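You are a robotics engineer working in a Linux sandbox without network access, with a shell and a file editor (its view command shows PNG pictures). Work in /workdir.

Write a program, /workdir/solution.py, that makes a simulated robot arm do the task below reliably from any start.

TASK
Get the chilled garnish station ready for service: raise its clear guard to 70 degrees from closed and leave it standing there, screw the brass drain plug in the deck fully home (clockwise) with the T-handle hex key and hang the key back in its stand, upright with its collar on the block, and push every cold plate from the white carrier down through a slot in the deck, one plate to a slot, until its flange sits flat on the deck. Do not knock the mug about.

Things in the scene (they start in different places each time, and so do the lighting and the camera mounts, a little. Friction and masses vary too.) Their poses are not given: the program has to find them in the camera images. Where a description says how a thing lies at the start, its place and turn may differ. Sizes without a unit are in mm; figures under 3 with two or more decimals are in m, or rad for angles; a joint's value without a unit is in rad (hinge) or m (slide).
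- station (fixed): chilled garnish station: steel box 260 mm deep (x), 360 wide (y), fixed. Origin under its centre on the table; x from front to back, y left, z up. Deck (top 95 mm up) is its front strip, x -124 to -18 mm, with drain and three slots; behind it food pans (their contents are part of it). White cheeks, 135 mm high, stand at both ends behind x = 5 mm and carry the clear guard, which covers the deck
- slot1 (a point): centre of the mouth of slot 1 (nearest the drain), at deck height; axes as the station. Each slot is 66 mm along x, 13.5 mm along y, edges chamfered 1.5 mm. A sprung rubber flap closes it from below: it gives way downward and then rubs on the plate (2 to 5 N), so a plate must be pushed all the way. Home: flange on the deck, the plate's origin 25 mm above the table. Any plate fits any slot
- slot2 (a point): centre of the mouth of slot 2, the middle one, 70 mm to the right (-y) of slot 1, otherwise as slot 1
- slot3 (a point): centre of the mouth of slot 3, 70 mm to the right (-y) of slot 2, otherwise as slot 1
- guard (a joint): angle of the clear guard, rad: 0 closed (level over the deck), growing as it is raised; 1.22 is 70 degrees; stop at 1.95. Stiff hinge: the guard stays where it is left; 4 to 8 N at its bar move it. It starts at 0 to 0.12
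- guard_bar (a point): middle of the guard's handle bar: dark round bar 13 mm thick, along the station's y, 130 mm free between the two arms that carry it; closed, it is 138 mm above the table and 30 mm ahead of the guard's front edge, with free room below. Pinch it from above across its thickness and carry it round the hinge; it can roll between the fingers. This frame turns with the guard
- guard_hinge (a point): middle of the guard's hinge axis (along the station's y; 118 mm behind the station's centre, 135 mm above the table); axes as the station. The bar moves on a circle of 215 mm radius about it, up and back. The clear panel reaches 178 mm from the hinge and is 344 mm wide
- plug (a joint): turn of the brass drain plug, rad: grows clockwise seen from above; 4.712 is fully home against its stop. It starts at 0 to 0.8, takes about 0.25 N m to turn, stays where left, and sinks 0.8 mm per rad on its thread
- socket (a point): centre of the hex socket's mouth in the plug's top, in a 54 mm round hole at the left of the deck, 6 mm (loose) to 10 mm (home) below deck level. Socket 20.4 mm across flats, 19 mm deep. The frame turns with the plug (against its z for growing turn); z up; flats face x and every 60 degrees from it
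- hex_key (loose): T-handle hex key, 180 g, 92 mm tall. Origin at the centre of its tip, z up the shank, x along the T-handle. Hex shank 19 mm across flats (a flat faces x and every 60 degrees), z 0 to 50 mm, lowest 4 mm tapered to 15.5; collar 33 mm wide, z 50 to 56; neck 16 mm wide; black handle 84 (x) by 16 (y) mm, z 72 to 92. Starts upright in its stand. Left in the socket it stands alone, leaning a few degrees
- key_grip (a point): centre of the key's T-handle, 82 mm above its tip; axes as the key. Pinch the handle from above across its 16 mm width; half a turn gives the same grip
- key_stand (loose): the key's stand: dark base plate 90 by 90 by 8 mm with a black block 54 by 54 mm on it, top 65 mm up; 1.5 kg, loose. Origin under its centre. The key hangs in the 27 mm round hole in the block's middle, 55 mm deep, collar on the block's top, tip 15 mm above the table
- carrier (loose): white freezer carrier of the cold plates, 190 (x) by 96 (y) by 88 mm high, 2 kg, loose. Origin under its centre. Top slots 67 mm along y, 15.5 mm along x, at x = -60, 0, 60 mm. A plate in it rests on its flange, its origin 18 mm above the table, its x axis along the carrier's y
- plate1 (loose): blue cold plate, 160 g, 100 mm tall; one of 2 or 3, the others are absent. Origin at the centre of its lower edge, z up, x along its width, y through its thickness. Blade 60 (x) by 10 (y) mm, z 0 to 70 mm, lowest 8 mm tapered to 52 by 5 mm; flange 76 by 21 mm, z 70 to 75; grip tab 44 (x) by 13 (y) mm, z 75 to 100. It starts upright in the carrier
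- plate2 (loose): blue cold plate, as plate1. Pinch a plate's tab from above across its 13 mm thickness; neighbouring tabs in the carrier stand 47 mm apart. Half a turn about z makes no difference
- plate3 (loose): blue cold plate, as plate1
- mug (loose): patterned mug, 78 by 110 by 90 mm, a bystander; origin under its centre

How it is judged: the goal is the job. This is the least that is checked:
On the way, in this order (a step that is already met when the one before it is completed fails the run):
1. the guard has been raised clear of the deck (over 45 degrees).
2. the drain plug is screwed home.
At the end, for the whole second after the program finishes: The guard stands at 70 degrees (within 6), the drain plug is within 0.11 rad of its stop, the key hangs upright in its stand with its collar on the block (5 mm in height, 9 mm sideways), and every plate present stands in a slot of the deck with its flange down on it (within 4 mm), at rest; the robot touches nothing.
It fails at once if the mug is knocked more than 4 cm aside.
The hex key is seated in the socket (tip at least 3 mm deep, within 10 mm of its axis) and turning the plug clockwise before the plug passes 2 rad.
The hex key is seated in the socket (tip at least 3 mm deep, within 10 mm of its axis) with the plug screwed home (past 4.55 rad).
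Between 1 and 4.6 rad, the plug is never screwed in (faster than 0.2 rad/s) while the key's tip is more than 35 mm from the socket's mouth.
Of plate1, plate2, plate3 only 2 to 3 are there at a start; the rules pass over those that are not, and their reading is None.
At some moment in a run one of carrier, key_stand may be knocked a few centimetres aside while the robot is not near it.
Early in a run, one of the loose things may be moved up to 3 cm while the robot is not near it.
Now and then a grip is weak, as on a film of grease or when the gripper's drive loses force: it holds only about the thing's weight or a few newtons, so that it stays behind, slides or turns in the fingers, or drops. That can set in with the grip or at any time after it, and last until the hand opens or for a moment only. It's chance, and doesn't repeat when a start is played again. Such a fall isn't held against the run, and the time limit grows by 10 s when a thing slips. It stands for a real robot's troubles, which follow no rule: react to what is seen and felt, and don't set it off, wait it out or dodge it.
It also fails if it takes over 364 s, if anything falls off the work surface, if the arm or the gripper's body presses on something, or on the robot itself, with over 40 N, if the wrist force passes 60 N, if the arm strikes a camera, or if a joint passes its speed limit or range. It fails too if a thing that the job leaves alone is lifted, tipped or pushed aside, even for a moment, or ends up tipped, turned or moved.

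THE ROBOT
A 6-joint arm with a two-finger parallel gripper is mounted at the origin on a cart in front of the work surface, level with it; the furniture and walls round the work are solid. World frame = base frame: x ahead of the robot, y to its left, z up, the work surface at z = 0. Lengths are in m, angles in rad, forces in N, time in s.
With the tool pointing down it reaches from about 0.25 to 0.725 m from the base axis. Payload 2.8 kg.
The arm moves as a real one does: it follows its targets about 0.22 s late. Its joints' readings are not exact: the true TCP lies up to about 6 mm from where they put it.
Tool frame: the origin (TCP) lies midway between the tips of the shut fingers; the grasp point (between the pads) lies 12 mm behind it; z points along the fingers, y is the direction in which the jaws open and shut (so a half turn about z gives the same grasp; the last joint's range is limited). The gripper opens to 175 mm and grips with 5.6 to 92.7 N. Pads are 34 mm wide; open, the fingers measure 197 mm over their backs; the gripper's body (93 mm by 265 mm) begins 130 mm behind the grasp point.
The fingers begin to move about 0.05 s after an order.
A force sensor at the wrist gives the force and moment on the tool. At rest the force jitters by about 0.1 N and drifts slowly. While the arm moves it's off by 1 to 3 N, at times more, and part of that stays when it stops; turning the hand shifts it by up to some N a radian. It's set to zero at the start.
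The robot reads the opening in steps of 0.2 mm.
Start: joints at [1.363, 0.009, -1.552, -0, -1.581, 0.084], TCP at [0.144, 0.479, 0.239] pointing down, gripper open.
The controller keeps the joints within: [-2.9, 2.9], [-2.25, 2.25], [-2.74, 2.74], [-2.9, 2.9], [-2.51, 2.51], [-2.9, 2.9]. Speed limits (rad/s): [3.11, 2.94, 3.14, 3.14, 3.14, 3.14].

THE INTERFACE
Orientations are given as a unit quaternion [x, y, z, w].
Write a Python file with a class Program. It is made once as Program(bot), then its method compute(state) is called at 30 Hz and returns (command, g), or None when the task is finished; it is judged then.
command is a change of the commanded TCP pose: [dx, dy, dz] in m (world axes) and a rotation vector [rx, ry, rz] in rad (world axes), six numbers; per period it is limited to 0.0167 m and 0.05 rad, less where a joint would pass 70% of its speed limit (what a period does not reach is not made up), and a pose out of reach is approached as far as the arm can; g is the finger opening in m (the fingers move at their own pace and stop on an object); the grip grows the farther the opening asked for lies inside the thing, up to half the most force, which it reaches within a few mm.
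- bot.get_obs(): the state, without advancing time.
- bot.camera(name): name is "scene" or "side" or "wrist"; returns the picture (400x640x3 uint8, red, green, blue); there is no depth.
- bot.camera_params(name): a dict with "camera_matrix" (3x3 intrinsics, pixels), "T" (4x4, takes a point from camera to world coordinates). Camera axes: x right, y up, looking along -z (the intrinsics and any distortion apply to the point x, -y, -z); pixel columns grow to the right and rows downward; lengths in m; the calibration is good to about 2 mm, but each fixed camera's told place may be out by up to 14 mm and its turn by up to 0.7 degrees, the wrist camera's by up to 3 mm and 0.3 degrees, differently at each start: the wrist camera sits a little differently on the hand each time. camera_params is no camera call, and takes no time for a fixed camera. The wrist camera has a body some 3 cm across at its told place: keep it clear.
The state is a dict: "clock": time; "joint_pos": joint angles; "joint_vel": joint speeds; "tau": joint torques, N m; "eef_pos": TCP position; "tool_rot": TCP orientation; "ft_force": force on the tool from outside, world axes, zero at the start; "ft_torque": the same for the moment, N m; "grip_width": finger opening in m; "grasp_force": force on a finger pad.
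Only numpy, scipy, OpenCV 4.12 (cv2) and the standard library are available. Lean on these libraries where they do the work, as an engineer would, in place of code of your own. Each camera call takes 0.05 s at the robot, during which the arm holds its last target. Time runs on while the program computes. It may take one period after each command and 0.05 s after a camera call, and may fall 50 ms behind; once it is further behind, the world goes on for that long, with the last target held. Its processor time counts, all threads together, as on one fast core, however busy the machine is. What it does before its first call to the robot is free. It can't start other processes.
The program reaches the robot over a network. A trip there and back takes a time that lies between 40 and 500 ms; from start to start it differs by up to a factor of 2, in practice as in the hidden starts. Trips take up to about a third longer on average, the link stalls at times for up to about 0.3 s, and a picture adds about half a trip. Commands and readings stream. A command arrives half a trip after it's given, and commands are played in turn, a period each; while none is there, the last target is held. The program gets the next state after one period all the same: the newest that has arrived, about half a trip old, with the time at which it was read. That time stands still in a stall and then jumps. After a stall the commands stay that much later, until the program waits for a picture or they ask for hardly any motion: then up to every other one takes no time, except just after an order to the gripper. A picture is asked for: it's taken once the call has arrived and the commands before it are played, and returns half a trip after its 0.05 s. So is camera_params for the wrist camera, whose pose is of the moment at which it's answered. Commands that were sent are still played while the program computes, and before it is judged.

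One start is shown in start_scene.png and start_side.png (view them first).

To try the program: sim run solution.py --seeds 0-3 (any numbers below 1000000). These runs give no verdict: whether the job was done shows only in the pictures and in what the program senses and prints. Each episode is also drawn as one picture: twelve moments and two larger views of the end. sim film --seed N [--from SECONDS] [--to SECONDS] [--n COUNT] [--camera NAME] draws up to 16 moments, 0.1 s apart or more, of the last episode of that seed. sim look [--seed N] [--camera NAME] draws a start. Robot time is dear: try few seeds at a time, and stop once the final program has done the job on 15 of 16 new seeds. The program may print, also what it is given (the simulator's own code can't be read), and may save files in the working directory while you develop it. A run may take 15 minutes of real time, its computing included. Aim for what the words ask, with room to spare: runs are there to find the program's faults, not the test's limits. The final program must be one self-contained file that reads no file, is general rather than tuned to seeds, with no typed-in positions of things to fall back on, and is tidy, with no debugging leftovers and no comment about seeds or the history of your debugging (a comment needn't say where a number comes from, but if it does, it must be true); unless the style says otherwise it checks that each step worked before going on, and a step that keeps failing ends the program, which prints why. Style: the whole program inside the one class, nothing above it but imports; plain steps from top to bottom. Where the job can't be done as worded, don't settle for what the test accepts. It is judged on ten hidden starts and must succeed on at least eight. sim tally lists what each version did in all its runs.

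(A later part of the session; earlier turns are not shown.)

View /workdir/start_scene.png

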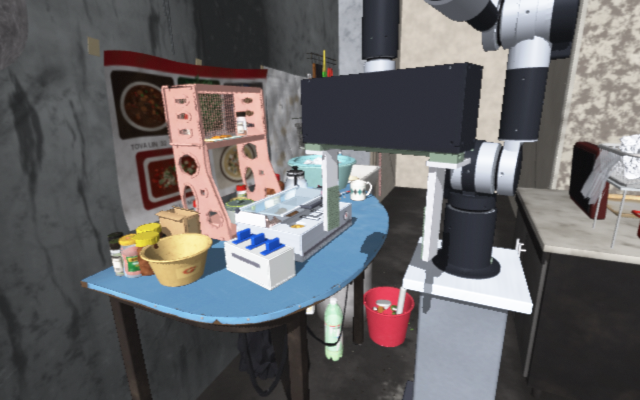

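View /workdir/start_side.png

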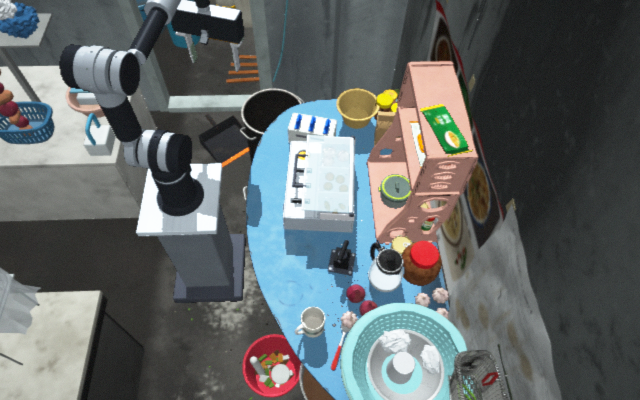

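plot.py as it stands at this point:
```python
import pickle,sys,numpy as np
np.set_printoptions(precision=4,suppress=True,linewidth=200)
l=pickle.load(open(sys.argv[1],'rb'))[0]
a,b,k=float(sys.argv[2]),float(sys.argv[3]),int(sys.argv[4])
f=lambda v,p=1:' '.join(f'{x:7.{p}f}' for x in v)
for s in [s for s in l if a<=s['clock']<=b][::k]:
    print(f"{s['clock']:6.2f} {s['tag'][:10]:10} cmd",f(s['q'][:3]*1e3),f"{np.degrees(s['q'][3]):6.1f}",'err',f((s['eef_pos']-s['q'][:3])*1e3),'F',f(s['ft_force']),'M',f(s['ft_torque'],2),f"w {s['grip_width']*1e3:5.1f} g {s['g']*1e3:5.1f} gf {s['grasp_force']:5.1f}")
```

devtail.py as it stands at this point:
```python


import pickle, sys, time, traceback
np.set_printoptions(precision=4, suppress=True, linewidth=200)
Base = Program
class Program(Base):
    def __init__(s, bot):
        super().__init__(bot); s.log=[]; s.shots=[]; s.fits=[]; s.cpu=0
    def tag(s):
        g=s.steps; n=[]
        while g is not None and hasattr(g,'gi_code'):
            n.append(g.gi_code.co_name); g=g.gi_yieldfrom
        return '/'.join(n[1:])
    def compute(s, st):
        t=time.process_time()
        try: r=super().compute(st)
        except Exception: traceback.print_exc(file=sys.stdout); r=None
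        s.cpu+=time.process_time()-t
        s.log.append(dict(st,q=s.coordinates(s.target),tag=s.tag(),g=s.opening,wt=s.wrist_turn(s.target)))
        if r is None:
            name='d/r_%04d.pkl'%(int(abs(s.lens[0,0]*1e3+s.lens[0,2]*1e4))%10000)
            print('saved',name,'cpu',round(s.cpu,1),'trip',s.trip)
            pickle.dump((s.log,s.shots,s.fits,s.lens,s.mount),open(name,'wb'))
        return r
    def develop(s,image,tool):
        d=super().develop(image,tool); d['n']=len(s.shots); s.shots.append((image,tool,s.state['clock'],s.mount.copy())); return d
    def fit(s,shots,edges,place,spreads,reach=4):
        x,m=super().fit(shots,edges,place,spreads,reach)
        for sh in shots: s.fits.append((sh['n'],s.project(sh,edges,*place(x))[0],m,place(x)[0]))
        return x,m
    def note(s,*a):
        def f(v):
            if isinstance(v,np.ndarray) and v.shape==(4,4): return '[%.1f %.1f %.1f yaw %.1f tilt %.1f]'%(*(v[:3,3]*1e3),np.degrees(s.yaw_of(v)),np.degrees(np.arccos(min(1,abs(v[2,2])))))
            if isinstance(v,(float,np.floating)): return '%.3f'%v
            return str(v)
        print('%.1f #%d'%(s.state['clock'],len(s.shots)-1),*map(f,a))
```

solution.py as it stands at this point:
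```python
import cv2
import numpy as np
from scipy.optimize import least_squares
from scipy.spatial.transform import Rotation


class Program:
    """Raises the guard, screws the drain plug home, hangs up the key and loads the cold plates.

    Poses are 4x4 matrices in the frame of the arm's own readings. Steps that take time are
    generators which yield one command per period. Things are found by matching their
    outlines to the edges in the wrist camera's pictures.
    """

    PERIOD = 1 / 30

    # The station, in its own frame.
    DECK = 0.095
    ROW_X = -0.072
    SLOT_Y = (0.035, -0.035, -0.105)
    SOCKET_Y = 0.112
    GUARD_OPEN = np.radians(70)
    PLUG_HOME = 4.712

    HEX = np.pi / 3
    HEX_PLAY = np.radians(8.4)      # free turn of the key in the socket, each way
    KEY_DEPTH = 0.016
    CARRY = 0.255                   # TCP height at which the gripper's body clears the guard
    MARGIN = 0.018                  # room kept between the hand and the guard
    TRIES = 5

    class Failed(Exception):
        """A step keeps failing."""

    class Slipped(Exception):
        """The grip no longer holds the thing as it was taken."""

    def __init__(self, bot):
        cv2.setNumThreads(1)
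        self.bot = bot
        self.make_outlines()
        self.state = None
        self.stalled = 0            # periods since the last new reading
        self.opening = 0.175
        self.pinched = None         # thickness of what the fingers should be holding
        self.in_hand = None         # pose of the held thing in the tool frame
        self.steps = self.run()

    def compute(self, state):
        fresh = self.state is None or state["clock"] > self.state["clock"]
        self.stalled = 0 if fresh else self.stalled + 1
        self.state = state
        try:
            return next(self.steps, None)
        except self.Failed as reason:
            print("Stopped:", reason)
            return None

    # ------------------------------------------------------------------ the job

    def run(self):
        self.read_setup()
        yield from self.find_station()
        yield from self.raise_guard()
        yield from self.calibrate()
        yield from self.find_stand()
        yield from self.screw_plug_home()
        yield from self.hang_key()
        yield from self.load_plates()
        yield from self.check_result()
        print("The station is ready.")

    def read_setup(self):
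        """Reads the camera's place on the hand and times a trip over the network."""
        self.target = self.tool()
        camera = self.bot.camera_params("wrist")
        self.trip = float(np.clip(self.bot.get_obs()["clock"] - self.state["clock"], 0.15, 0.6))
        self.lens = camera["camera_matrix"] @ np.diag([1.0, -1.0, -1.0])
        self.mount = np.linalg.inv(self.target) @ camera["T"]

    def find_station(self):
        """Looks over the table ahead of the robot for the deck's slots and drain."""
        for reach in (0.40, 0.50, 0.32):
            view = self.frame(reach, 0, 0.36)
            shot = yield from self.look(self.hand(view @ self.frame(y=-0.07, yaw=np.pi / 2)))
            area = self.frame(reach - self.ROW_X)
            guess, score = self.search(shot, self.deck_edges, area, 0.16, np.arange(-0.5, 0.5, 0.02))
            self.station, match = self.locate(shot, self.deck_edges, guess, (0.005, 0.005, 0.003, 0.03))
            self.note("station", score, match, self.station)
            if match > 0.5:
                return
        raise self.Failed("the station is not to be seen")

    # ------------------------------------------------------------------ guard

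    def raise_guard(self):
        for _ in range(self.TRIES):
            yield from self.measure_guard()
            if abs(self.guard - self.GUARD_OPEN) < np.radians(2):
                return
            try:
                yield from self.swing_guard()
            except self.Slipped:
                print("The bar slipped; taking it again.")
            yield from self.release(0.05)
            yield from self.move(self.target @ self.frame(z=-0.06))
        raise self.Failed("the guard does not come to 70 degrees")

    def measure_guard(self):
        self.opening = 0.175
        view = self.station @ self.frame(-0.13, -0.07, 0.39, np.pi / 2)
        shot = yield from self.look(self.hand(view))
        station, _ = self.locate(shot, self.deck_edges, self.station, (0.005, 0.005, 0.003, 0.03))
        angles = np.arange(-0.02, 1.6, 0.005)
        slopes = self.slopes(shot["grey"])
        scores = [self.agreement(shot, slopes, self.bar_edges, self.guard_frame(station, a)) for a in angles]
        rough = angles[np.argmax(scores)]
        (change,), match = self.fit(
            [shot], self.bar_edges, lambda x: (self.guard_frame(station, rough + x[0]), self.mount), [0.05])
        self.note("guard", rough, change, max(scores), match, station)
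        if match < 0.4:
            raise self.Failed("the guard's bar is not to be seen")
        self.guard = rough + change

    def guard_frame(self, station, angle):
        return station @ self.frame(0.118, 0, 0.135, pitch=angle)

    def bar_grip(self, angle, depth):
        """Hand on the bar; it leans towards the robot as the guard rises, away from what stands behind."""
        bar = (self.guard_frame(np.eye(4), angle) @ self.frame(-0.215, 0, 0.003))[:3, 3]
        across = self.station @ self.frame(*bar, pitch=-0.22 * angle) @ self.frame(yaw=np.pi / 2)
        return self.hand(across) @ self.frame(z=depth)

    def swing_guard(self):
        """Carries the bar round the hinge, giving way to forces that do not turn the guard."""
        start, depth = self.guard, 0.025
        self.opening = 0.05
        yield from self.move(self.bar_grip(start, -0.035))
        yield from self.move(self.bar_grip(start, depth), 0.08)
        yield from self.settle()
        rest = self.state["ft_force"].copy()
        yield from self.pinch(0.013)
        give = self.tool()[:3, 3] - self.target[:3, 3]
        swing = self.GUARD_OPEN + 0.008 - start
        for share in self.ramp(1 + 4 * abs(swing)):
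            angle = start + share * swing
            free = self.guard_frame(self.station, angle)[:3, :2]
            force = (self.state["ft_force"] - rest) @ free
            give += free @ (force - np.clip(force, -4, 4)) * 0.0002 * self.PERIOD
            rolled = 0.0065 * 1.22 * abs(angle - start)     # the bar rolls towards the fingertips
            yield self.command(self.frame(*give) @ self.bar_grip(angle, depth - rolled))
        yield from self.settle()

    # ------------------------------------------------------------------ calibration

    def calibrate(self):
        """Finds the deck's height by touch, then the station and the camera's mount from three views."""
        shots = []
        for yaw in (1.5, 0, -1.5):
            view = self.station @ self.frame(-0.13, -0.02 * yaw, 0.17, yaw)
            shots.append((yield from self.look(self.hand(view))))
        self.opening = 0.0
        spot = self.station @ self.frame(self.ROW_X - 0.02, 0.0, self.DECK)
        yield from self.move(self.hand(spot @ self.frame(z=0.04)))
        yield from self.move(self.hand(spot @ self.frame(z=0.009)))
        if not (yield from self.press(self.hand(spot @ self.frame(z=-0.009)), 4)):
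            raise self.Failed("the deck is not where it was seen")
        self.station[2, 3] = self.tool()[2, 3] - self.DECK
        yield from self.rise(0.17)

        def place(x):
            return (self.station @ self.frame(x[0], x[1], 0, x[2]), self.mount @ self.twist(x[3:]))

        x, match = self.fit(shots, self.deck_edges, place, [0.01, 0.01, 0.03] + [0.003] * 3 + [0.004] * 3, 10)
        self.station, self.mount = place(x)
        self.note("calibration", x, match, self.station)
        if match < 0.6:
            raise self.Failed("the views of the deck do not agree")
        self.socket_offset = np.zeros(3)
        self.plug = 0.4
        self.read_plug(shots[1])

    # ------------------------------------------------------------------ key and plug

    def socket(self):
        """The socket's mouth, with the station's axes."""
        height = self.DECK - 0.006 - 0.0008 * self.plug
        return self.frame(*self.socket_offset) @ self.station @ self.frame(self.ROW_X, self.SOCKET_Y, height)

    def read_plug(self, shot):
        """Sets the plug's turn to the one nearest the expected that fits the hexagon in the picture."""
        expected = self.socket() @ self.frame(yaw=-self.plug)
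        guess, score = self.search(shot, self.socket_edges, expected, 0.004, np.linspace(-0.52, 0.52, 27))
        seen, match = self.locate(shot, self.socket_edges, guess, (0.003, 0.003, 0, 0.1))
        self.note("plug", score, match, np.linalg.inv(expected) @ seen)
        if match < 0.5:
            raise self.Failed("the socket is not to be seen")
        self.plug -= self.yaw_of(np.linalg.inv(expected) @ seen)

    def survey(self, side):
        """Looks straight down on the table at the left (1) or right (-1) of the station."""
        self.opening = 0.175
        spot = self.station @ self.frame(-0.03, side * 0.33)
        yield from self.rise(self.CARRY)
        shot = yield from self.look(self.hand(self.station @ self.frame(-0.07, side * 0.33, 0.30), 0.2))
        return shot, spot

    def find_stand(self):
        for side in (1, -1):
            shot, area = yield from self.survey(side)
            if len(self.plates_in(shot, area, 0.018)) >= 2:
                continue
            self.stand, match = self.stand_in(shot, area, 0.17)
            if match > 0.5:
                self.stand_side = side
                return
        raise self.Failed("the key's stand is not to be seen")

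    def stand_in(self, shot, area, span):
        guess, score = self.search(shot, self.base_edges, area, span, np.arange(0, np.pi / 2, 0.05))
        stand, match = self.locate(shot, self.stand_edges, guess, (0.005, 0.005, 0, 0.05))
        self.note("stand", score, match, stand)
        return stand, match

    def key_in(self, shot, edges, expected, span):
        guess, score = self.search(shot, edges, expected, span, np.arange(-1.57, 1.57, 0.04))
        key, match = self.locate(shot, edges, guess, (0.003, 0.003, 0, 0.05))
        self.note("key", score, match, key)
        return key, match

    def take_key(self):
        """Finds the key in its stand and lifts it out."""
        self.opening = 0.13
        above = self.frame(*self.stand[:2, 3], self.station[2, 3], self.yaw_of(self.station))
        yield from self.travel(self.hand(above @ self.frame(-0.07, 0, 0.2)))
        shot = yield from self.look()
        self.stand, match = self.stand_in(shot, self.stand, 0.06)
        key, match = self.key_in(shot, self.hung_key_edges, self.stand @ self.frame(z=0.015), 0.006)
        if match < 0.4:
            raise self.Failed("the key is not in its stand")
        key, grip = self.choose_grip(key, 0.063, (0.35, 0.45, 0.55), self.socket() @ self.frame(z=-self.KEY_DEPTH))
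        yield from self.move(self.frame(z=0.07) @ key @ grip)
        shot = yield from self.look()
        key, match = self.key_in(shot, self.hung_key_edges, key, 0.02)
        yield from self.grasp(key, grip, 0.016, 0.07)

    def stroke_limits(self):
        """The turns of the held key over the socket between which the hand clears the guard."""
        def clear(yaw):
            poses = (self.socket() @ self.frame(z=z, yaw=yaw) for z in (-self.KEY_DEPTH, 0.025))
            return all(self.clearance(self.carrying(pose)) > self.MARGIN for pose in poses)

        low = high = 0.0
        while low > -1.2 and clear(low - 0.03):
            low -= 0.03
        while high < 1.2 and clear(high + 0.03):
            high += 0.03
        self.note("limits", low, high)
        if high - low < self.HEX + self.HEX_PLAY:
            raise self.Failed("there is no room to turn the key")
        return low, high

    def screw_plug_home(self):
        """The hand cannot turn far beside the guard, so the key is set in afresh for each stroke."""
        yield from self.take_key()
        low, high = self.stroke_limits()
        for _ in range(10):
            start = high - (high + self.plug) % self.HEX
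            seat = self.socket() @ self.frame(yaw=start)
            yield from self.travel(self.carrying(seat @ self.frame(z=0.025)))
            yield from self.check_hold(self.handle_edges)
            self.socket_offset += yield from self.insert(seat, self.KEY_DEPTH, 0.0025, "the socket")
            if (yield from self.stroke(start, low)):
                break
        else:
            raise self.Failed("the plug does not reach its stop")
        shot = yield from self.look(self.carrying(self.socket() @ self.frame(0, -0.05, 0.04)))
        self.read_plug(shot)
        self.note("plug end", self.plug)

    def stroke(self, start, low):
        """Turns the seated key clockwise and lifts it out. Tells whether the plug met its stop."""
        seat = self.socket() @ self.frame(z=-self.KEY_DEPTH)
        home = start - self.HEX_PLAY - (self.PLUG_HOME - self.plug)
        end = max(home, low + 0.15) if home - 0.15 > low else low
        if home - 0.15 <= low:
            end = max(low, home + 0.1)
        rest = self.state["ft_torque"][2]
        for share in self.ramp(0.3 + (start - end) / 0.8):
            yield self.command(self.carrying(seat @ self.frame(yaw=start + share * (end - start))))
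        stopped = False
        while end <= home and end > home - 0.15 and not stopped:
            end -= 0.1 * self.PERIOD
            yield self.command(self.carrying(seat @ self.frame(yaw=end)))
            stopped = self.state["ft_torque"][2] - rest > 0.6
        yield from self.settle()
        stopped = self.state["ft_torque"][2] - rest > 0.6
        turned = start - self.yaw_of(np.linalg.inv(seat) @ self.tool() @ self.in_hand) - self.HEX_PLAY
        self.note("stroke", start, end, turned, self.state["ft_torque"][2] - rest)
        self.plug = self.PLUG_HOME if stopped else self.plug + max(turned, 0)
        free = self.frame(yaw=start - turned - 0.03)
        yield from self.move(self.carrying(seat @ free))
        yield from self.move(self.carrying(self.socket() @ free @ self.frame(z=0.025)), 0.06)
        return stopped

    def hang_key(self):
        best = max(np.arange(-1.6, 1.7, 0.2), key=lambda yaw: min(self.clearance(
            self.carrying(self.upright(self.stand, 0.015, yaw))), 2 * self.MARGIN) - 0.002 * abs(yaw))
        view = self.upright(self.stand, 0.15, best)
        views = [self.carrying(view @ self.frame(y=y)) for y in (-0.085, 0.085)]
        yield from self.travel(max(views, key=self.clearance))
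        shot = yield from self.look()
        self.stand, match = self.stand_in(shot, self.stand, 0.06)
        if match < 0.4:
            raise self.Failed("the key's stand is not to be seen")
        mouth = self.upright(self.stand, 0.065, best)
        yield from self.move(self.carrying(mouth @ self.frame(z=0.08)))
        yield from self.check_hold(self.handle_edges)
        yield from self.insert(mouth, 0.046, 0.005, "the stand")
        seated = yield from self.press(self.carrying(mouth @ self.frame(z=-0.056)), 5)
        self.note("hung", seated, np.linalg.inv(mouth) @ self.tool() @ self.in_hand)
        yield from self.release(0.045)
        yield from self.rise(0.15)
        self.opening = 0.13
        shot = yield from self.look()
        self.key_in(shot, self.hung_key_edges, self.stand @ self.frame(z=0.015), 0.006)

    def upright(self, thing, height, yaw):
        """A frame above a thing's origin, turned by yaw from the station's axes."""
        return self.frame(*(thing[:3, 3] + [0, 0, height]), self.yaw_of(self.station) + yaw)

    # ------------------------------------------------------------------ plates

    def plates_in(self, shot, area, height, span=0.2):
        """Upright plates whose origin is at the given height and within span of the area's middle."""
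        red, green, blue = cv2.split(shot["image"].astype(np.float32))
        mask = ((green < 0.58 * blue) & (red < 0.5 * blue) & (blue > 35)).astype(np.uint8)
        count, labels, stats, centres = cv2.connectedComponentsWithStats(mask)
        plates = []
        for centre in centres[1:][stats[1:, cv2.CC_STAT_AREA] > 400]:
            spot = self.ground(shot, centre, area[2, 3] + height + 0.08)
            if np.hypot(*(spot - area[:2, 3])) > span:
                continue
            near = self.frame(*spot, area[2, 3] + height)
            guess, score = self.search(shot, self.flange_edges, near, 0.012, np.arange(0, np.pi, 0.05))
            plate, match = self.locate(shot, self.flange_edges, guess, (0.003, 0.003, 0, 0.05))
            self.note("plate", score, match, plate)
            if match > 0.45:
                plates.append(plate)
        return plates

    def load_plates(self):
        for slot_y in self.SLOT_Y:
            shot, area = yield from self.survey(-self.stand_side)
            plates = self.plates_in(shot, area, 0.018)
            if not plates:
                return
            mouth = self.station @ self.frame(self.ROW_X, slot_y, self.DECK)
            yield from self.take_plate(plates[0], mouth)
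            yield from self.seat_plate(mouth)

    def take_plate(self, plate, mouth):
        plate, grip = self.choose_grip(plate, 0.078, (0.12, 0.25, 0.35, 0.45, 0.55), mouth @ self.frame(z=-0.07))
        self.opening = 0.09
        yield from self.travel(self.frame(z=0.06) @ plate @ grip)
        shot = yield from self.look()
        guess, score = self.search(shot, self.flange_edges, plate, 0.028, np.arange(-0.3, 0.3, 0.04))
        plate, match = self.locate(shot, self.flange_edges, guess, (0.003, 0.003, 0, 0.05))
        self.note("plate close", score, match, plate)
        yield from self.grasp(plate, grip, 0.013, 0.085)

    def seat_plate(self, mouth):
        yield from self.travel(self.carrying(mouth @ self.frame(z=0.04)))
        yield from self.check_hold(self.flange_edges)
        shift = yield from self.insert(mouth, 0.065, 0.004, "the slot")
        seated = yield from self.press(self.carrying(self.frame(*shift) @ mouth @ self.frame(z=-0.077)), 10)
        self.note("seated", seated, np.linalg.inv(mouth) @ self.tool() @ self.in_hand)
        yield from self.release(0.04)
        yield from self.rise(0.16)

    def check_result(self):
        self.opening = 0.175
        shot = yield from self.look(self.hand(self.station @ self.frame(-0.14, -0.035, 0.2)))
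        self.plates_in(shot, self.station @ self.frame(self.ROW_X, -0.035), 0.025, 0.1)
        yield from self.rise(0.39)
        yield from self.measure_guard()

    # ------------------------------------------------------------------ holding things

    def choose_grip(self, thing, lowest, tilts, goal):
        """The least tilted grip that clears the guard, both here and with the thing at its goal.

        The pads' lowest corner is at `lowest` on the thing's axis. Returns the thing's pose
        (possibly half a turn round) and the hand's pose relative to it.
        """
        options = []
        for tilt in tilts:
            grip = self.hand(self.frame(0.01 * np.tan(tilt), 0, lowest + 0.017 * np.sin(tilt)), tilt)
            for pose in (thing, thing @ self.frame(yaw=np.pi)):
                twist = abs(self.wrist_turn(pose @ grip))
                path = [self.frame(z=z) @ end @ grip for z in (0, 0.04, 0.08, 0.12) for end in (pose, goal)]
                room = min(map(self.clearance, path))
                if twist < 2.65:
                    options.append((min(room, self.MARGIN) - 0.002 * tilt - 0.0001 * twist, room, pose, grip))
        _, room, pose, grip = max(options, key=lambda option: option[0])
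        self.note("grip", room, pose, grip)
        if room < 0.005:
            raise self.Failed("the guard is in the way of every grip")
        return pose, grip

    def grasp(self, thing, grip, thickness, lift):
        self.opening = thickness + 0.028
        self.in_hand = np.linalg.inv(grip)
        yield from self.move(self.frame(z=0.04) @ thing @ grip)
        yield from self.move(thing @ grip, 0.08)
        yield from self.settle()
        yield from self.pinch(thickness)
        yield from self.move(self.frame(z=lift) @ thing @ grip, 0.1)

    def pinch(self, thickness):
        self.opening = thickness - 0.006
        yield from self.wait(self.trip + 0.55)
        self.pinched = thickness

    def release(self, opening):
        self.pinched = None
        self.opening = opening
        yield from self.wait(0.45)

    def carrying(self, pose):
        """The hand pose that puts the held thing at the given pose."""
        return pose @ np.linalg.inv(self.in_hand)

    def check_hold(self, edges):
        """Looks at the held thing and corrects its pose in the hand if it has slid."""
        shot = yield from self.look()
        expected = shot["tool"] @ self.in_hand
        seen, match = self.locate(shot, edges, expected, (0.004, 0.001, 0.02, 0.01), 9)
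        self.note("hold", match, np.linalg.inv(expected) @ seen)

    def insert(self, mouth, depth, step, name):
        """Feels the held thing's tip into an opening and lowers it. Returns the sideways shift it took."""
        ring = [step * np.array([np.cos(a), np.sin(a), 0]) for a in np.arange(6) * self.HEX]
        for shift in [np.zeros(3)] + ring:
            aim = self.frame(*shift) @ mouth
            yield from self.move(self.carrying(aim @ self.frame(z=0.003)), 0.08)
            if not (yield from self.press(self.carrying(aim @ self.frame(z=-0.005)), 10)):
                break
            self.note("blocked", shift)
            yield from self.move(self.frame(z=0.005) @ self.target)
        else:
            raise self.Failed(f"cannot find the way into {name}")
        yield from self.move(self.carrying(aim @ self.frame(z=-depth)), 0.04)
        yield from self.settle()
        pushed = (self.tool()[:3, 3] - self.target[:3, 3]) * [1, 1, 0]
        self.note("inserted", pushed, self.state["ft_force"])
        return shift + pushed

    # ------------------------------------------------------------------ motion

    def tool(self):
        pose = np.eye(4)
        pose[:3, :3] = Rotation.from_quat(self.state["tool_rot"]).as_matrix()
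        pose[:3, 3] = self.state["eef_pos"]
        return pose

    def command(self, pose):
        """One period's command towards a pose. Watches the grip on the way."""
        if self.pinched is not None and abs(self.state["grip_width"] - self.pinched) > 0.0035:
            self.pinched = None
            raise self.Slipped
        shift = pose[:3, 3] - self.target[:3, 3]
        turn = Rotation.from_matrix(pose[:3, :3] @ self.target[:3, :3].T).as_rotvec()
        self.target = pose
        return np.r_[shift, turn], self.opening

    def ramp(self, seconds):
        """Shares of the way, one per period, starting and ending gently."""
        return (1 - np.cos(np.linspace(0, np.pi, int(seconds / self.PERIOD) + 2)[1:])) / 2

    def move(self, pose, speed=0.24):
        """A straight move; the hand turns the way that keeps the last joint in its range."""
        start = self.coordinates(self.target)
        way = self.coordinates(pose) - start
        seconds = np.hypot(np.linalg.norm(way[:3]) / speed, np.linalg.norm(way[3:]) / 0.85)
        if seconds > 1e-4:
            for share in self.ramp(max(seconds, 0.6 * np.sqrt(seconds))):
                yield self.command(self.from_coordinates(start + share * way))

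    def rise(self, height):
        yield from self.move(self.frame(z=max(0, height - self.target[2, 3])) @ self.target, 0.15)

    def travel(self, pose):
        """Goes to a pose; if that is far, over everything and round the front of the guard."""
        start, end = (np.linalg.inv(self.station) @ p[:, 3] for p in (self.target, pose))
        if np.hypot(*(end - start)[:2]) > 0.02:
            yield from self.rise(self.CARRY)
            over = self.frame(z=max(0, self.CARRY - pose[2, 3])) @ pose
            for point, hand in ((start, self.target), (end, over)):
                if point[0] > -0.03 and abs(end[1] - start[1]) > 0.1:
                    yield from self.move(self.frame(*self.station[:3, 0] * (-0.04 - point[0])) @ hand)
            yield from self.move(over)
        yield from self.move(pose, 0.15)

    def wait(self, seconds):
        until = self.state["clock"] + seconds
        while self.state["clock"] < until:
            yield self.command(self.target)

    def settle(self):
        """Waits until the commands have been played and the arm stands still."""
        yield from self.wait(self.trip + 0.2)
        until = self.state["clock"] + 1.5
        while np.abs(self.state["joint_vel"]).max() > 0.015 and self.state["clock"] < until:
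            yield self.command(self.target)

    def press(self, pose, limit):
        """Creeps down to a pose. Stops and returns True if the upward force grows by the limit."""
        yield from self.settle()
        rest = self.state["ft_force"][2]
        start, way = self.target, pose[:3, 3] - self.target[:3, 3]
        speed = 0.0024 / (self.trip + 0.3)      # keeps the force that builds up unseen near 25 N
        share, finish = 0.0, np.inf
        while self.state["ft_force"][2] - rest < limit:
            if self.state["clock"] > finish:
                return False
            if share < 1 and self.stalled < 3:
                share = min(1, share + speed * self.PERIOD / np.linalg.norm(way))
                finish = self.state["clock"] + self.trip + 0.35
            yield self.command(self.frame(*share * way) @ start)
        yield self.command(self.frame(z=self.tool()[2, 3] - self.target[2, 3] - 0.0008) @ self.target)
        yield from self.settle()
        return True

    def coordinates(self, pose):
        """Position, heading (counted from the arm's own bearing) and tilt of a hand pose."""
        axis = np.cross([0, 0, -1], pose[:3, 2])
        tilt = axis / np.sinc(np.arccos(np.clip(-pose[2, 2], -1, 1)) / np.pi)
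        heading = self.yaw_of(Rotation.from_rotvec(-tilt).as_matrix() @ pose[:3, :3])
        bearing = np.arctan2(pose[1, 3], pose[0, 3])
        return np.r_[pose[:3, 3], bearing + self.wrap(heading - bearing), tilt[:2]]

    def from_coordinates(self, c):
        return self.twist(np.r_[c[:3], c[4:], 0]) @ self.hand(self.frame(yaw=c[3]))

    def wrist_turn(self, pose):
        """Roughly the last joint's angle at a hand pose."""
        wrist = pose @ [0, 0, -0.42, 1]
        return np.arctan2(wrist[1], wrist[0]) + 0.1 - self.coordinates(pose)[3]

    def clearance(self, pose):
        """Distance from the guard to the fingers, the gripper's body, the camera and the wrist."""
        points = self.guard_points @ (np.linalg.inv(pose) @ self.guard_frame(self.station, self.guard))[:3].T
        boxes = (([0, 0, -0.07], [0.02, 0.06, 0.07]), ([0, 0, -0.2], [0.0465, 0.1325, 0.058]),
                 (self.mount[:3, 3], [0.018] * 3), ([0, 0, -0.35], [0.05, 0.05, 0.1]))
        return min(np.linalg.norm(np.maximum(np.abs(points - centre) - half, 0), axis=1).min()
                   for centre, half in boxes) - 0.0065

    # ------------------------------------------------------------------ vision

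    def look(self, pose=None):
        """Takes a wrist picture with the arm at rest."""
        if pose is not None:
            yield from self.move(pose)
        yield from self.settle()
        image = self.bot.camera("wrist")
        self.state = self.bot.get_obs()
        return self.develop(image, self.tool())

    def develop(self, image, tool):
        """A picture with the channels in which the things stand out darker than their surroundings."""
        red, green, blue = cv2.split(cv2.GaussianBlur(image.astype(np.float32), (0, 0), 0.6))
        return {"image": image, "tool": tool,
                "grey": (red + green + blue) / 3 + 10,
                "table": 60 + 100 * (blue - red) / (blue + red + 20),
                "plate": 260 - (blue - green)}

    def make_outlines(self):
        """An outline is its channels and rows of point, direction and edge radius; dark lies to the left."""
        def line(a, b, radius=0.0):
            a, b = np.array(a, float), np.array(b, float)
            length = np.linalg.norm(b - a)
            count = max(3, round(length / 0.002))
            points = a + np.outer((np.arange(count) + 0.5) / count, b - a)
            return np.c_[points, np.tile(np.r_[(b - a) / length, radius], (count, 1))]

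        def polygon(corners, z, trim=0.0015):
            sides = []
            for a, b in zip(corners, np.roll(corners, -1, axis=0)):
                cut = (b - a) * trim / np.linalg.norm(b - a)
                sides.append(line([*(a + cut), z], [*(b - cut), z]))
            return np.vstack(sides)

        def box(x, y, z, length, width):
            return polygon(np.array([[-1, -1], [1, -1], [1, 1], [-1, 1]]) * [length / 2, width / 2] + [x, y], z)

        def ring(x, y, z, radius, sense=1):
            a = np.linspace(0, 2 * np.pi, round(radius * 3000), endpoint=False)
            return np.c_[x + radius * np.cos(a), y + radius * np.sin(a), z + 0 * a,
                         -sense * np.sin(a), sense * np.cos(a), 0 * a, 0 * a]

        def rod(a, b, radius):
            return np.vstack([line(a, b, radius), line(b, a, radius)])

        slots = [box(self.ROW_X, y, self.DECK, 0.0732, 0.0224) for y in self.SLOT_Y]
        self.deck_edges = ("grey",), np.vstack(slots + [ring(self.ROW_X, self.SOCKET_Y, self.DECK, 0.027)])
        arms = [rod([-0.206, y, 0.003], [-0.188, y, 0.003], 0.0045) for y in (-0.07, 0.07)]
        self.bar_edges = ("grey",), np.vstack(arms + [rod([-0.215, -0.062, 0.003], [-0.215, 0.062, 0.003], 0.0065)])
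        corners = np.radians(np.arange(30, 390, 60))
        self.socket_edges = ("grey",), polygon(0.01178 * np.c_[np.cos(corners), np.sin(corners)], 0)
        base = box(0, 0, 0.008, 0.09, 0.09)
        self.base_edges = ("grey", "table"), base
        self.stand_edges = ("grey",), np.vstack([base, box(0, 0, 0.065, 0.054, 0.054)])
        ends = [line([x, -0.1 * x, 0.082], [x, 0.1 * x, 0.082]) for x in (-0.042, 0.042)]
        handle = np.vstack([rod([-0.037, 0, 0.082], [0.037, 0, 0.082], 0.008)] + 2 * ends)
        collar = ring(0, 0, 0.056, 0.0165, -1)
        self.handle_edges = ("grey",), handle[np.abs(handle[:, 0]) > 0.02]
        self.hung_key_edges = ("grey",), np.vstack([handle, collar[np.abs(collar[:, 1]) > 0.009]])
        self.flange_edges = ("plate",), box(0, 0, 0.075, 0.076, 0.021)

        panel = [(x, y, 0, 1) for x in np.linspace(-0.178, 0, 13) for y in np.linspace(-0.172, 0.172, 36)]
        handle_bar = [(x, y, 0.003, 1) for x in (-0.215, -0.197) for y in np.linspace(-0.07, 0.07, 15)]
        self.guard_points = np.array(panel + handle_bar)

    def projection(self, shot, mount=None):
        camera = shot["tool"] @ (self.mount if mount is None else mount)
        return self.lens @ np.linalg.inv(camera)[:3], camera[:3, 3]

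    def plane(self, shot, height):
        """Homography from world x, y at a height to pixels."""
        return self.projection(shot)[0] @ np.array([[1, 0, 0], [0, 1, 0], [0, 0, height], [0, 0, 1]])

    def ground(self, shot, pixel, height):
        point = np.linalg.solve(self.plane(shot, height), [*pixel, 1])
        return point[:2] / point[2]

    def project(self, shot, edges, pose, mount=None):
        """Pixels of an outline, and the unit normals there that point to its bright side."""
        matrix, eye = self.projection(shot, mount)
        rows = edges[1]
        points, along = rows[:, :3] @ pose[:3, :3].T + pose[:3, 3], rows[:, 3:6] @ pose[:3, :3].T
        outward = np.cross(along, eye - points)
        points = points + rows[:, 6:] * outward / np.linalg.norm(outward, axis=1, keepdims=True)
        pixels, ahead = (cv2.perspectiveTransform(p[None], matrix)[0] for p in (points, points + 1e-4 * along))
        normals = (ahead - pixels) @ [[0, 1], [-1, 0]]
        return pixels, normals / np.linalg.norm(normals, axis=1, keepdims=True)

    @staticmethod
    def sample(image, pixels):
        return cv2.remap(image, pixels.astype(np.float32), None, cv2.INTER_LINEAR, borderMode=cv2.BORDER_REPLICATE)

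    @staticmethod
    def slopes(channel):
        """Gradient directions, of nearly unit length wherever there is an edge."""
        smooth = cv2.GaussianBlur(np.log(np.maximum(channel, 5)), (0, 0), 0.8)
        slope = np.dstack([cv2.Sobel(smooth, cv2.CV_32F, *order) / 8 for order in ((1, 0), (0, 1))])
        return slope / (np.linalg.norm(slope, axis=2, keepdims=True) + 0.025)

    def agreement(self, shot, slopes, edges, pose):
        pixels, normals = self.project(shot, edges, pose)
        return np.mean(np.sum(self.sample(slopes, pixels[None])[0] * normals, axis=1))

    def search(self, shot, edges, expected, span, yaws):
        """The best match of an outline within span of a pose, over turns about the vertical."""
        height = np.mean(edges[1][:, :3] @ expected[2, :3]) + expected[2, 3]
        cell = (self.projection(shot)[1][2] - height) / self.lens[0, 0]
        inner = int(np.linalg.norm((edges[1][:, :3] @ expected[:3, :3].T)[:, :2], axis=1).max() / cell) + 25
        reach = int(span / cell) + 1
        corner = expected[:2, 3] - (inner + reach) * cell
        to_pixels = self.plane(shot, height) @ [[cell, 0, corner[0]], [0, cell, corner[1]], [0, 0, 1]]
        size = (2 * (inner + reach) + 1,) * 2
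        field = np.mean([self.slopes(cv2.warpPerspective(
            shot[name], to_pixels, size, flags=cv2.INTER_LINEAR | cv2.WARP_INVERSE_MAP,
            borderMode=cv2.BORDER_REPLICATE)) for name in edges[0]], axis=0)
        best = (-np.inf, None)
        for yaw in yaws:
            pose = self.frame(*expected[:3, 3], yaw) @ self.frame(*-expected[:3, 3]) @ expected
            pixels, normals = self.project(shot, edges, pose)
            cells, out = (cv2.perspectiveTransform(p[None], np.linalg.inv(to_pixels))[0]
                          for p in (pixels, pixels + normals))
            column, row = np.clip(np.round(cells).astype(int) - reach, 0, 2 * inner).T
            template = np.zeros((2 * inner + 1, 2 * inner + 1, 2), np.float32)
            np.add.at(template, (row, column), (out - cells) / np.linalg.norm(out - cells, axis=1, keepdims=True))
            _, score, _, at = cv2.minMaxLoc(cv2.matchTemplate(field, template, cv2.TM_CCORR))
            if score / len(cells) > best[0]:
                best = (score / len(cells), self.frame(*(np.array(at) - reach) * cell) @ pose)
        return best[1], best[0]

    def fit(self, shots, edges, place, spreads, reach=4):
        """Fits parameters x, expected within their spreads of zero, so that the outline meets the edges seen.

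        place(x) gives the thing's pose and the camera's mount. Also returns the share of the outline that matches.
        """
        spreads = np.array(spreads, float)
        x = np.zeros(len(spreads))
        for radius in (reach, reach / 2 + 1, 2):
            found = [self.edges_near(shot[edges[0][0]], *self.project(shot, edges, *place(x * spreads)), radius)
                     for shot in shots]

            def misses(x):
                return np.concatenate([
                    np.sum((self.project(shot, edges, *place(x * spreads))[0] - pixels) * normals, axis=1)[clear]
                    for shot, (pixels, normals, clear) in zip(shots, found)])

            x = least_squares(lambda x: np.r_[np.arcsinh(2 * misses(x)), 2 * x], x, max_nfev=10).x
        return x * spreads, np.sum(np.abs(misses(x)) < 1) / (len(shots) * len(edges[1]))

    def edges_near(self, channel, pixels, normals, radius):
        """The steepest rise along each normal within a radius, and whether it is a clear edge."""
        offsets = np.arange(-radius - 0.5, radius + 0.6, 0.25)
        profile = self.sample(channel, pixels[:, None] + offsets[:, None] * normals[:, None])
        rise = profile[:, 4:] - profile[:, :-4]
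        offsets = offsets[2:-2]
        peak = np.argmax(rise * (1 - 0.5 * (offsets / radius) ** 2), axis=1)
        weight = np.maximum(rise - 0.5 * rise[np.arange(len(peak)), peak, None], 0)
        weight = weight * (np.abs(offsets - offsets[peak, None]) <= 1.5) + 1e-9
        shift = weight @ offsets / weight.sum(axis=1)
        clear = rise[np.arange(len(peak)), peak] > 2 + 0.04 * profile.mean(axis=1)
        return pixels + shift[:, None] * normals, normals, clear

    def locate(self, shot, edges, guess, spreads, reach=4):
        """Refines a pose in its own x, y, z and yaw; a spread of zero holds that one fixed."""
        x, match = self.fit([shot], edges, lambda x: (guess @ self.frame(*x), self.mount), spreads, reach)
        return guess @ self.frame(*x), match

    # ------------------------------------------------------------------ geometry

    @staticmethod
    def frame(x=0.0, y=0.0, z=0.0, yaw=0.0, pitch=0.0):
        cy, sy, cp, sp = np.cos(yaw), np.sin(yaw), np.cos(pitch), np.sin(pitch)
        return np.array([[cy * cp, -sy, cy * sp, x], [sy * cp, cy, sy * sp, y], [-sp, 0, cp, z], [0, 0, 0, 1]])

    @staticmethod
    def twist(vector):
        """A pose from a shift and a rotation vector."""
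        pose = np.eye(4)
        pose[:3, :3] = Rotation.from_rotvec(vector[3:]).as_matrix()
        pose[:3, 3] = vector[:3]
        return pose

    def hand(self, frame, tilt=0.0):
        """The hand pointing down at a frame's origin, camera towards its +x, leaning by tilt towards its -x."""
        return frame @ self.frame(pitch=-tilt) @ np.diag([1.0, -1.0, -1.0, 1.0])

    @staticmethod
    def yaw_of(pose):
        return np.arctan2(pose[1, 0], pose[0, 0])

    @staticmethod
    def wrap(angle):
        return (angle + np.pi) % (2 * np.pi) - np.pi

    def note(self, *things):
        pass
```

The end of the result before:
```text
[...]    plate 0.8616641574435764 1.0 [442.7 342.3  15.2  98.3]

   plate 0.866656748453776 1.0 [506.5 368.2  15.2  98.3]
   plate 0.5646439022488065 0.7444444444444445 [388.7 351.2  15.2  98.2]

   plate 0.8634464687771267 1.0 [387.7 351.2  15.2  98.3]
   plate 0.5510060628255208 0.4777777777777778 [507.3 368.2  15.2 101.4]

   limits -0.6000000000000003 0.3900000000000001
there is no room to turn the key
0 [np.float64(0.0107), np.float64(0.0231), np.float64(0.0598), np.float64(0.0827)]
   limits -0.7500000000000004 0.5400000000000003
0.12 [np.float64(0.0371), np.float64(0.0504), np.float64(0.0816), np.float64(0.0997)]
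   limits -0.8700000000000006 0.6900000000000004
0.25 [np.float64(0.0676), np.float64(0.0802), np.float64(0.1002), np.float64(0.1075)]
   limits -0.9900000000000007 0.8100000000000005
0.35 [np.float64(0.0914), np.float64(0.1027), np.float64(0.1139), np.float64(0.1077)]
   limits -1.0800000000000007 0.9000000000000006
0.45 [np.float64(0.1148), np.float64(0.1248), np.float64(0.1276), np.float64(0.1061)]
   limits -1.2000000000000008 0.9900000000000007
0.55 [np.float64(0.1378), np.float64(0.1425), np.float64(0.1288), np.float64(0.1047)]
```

```bash
cd /workdir; cat > ed.py <<'E'
def sub(a,b,f='solution.py'):
    s=open(f).read(); assert s.count(a)==1,(s.count(a),a); open(f,'w').write(s.replace(a,b))
def between(a,b,new,f='solution.py'):
    s=open(f).read(); i=s.index(a); j=s.index(b,i); open(f,'w').write(s[:i]+new+s[j:])
E
python3 - <<'E'
from ed import *
between("    def raise_guard","        angles = np.arange",'''    def raise_guard(self):
        self.station = yield from self.measure_guard(-0.17, 0.24)
        for _ in range(self.TRIES):
            try:
                yield from self.swing_guard()
            except self.Slipped:
                print("The bar slipped; taking it again.")
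            yield from self.release(0.05)
            yield from self.move(self.target @ self.frame(z=-0.06))
            yield from self.measure_guard(-0.05, 0.40)
            if abs(self.guard - self.GUARD_OPEN) < np.radians(2):
                return
        raise self.Failed("the guard does not come to 70 degrees")

    def measure_guard(self, x, z):
        """Sets the guard's angle from a view above the station. Returns the station's pose in that view."""
        self.opening = 0.175
        yield from self.rise(z - 0.02)
        shot = yield from self.look(self.hand(self.station @ self.frame(x, -0.07, z, np.pi / 2)))
        station, _ = self.locate(shot, self.deck_edges, self.station, (0.005, 0.005, 0.003, 0.03), 6)
''')
sub("        self.guard = rough + change\n","        self.guard = rough + change\n        return station\n")
sub("        yield from self.rise(0.39)\n        yield from self.measure_guard()","        yield from self.measure_guard(-0.05, 0.40)")
sub('''        shots = []
        for yaw''','''        shots = []
        yield from self.move(self.hand(self.station @ self.frame(-0.13, -0.03, 0.36, 1.5)))
        for yaw''')
between("        home = start - self.HEX_PLAY","        free = self.frame(yaw=start",'''        home = start - self.HEX_PLAY - (self.PLUG_HOME - self.plug)
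        yaw = max(low, home + 0.08)
        rest = self.torque()
        for share in self.ramp(0.3 + (start - yaw) / 0.8):
            yield self.command(self.carrying(seat @ self.frame(yaw=start + share * (yaw - start))))
        while home > low and yaw > home - 0.2 and self.torque() - rest < 0.6:
            yaw -= 0.1 * self.PERIOD
            yield self.command(self.carrying(seat @ self.frame(yaw=yaw)))
        yield from self.settle()
        stopped = self.torque() - rest > 0.6
        turned = start - self.yaw_of(np.linalg.inv(seat) @ self.tool() @ self.in_hand) - self.HEX_PLAY
        self.note("stroke", start, yaw, home, turned, self.torque() - rest)
        self.plug = self.PLUG_HOME if stopped else self.plug + max(turned, 0)
''')
sub('''    def command(self, pose):''','''    def torque(self):
        """Moment about the fingers' axis; positive when a clockwise turn meets resistance."""
        return -self.state["ft_torque"] @ self.tool()[:3, 2]

    def command(self, pose):''')
sub("while low > -1.2 and","while low > -0.9 and")
sub("while high < 1.2 and","while high < 0.8 and")
sub("        self.note(\"limits\"","        low += 0.15     # kept for feeling the stop\n        self.note(\"limits\"")
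sub("cell = (self.projection(shot)[1][2] - height) / self.lens[0, 0]","cell = max((self.projection(shot)[1][2] - height) / self.lens[0, 0], span / 80)")
sub("max() / cell) + 25","max() / cell + 0.015 / cell)")
sub("""        while self.state["ft_force"][2] - rest < limit:""","""        while self.state["ft_force"][2] - rest < limit:""")
E
cat > go.sh <<'E'
cat solution.py devtail.py > dev.py; time sim run dev.py --seeds $1
E
cat > ov.py <<'E'
import pickle,sys,cv2,numpy as np
log,shots,fits,lens,mount=pickle.load(open(sys.argv[1],'rb'))
ids=[int(x) for x in sys.argv[2].split(',')] if len(sys.argv)>2 and sys.argv[2]!='all' else range(len(shots))
crop=len(sys.argv)>3; out=[]
for i in ids:
    k=3 if crop else 1
    im=cv2.resize((255*(shots[i][0][...,::-1]/255)**.75).astype('u1'),None,fx=k,fy=k,interpolation=cv2.INTER_CUBIC);pp=[]
    for n,px,m,*_ in fits:
        if n==i:
            pp.append(px)
            for u in px[::1 if crop else 2]: cv2.circle(im,tuple(np.round((u+.5)*k-.5).astype(int).tolist()),1 if crop else 0,(0,0,255),-1)
    if crop:
        c=(pp[-1].mean(0) if pp else np.array([320,200]))*k; im=cv2.getRectSubPix(im,(640,640),(float(c[0]),float(c[1])))
    elif len(ids)>12: im=cv2.resize(im,(480,300),interpolation=cv2.INTER_AREA)
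    cv2.putText(im,f'#{i} {shots[i][2]:.0f}s',(5,20),0,.6,(0,255,255),2);out.append(im)
c=4 if len(ids)>12 else min(3,len(ids))
while len(out)%c: out.append(out[0]*0)
cv2.imwrite('m1.png',np.vstack([np.hstack(out[i:i+c]) for i in range(0,len(out),c)]))
E
sed -i "s/s\['tag'\]\[:10\]:10/s['tag'][-26:]:26/" plot.py
bash go.sh 0
```

```text
seed 0: stopped at 7.37 s: the force at the wrist passed 60 N (7.37 s, 0.25 s of it while the program computed)
  peaks (forces smoothed over 0.04 s; joint_speed as a share of its limit): {'wrist_N': 60.78, 'joint_speed': 0.38}
  printed:
    3.7 #0 station 0.534 0.638 [531.1 29.3 -2.4 yaw -7.9 tilt 0.0]
    5.8 #1 guard 0.060 0.005 0.541 0.744 [531.5 29.8 -2.2 yaw -7.8 tilt 0.0]
seed 0 drawn, picture: /workdir/pics/film_3_0.png
1 run

real	0m47.124s
user	0m0.062s
sys	0m0.030s
```

```bash
cd /workdir; sim film --seed 0 --from 6.2 --to 7.4 --n 4 --camera wrist
python3 - <<'E'
from ed import *
sub('''        self.opening = 0.05
        yield from self.move(self.bar_grip(start, -0.035))
''','''        self.opening = 0.036
        yield from self.move(self.bar_grip(start, -0.035))
        yield from self.fingers_ready()
''')
sub("self.release(0.05)","self.release(0.036)")
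sub('''        yield from self.move(thing @ grip, 0.08)
''','''        yield from self.fingers_ready()
        yield from self.move(thing @ grip, 0.08)
''')
sub('''    def pinch(self, thickness):''','''    def fingers_ready(self):
        until = self.state["clock"] + 4
        while abs(self.state["grip_width"] - self.opening) > 0.003:
            if self.state["clock"] > until:
                raise self.Failed("the fingers do not move")
            yield self.command(self.target)

    def pinch(self, thickness):''')
sub('''        self.opening = opening
        yield from self.wait(0.45)''','''        self.opening = opening
        yield from self.fingers_ready()''')
sub('''        yield from self.move(self.hand(spot @ self.frame(z=0.009)))''','''        yield from self.fingers_ready()
        yield from self.move(self.hand(spot @ self.frame(z=0.009)))''')
sub('''            yield from self.move(pose)
        yield from self.settle()
''','''            yield from self.move(pose)
        yield from self.settle()
''')
between("        if r is None:","        return r","""        if not hasattr(s,'f'):
            name='d/r_%04d.pkl'%(int(abs(s.lens[0,0]*1e3+s.lens[0,2]*1e4))%10000); print('log',name,'trip',round(s.trip,3)); s.f=open(name,'wb'); s.k=0
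        if r is None or len(s.log)>=10:
            pickle.dump((s.log,s.shots[s.k:],s.fits,s.lens,s.mount),s.f); s.f.flush(); s.log=[]; s.fits=[]; s.k=len(s.shots)
        if r is None: print('cpu',round(s.cpu,1))
""",'devtail.py')
open('u.py','a').write('''
def rd(n):
    f=open(n if '/' in n else f'd/r_{n}.pkl','rb');L,S,F=[],[],[]
    while True:
        try: a,b,c,lens,mount=pickle.load(f)
        except Exception: return L,S,F,lens,mount
        L+=a;S+=b;F+=c
''')
sub("pickle.load(open(sys.argv[1],'rb'))","__import__('u').rd(sys.argv[1])",'ov.py')
sub("pickle.load(open(sys.argv[1],'rb'))","__import__('u').rd(sys.argv[1])",'plot.py')
E
ls -t pics | head -1; cp pics/$(ls -t pics | head -1) m2.png; bash go.sh 0
```

View /workdir/m2.png

```text
picture: /workdir/pics/part_0_0.png
part_0_0.png
seed 0: ran (162.18 s, 1.07 s of it while the program computed)
  peaks (forces smoothed over 0.04 s; joint_speed as a share of its limit): {'wrist_N': 36.97, 'joint_speed': 0.5}
  printed:
    log d/r_4897.pkl trip 0.15
    3.7 #0 station 0.534 0.638 [531.1 29.3 -2.4 yaw -7.9 tilt 0.0]
    5.8 #1 guard 0.060 0.005 0.541 0.744 [531.5 29.8 -2.2 yaw -7.8 tilt 0.0]
    17.6 #2 guard 1.260 -0.003 0.608 0.775 [530.4 28.5 -1.7 yaw -8.0 tilt 0.0]
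    25.0 #3 guard 1.255 -0.000 0.566 0.775 [530.4 28.5 -1.8 yaw -8.0 tilt 0.0]
    39.9 #6 calibration [-0.0009  0.0026 -0.0057  0.0002  0.0039  0.     -0.0009  0.0047 -0.0046] 0.956 [531.0 32.5 -2.8 yaw -8.1 tilt 0.0]
    39.9 #6 plug 0.867 1.000 [0.2 0.1 0.0 yaw 5.8 tilt 0.0]
    43.1 #7 plate 0.866 1.000 [561.5 360.3 15.2 yaw 98.1 tilt 0.0]
    43.1 #7 plate 0.787 1.000 [443.0 343.4 15.2 yaw 98.2 tilt 0.0]
    47.1 #8 stand 0.797 0.835 [430.8 -290.0 -2.8 yaw -8.6 tilt 0.0]
    49.0 #9 stand 0.736 0.857 [431.1 -290.9 -2.8 yaw -8.5 tilt 0.0]
    49.0 #9 key 0.832 0.828 [431.3 -291.4 12.2 yaw -72.3 tilt 0.0]
    49.0 #9 grip 0.036 [431.3 -291.4 12.2 yaw -72.3 tilt 0.0] [3.7 0.0 68.8 yaw 0.0 tilt 20.1]
    51.8 #10 key 0.790 0.803 [431.5 -291.7 12.2 yaw -72.5 tilt 0.0]
    55.3 #10 limits -0.750 0.810
    60.7 #11 hold 0.812 [0.7 -1.2 12.5 yaw 0.0 tilt 0.0]
    64.6 #11 inserted [-0.      0.0001  0.    ] [ 1.6283 -0.6602 -0.1169]
    67.6 #11 stroke 0.748 -0.750 -3.811 1.348 0.150
    71.0 #12 hold 0.833 [1.0 -0.9 5.4 yaw -0.2 tilt 0.0]
    75.0 #12 inserted [-0.  0.  0.] [ 2.0809 -1.8714 -0.5569]
    77.4 #12 stroke 0.447 -0.750 -2.764 1.049 0.240
    81.0 #13 hold 0.833 [1.0 -0.9 5.3 yaw -0.2 tilt 0.0]
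    84.9 #13 inserted [-0.  0.  0.] [ 2.2182 -1.8588 -0.2658]
    87.6 #13 stroke 0.445 -0.750 -1.717 1.047 0.255
    91.0 #14 hold 0.833 [1.0 -0.9 5.4 yaw -0.2 tilt 0.0]
    95.2 #14 inserted [-0.  0.  0.] [ 2.1197 -1.8389 -0.4908]
    100.3 #14 stroke 0.445 -0.873 -0.670 1.167 0.529
    103.8 #15 hold 0.792 [1.0 -0.9 5.4 yaw -0.2 tilt 0.0]
    107.6 #15 inserted [ 0.     -0.0001  0.    ] [-0.8423 -2.5924  4.7227]
    111.3 #15 stroke 0.325 0.177 0.377 0.000 0.213
    113.4 #16 hold 0.792 [1.0 -0.9 5.4 yaw -0.2 tilt 0.0]
    117.3 #16 inserted [ 0. -0.  0.] [-1.1013 -2.1539  4.5526]
    121.0 #16 stroke 0.325 0.177 0.377 0.001 0.119
    123.1 #17 hold 0.792 [1.0 -0.9 5.4 yaw -0.2 tilt 0.0]
    127.0 #17 inserted [ 0. -0.  0.] [-1.3795 -1.7418  4.7354]
    130.6 #17 stroke 0.324 0.177 0.377 0.000 0.349
    132.7 #18 hold 0.792 [1.0 -0.9 5.3 yaw -0.2 tilt 0.0]
    136.7 #18 inserted [ 0. -0.  0.] [-1.8459 -1.5539  5.1324]
    140.4 #18 stroke 0.324 0.177 0.377 0.002 0.211
    142.6 #19 hold 0.792 [1.0 -0.9 5.5 yaw -0.2 tilt 0.0]
    146.3 #19 inserted [ 0. -0.  0.] [-1.1044 -1.9688  4.8693]
    150.0 #19 stroke 0.322 0.177 0.377 0.001 0.332
    152.1 #20 hold 0.792 [1.0 -0.9 5.5 yaw -0.2 tilt 0.0]
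    156.0 #20 inserted [ 0. -0.  0.] [-1.4327 -1.5681  5.3027]
    159.6 #20 stroke 0.321 0.177 0.377 0.004 0.144
    Stopped: the plug does not reach its stop
    cpu 7.3
seed 0 drawn, picture: /workdir/pics/film_4_0.png
1 run

real	8m45.170s
user	0m0.069s
sys	0m0.029s
```

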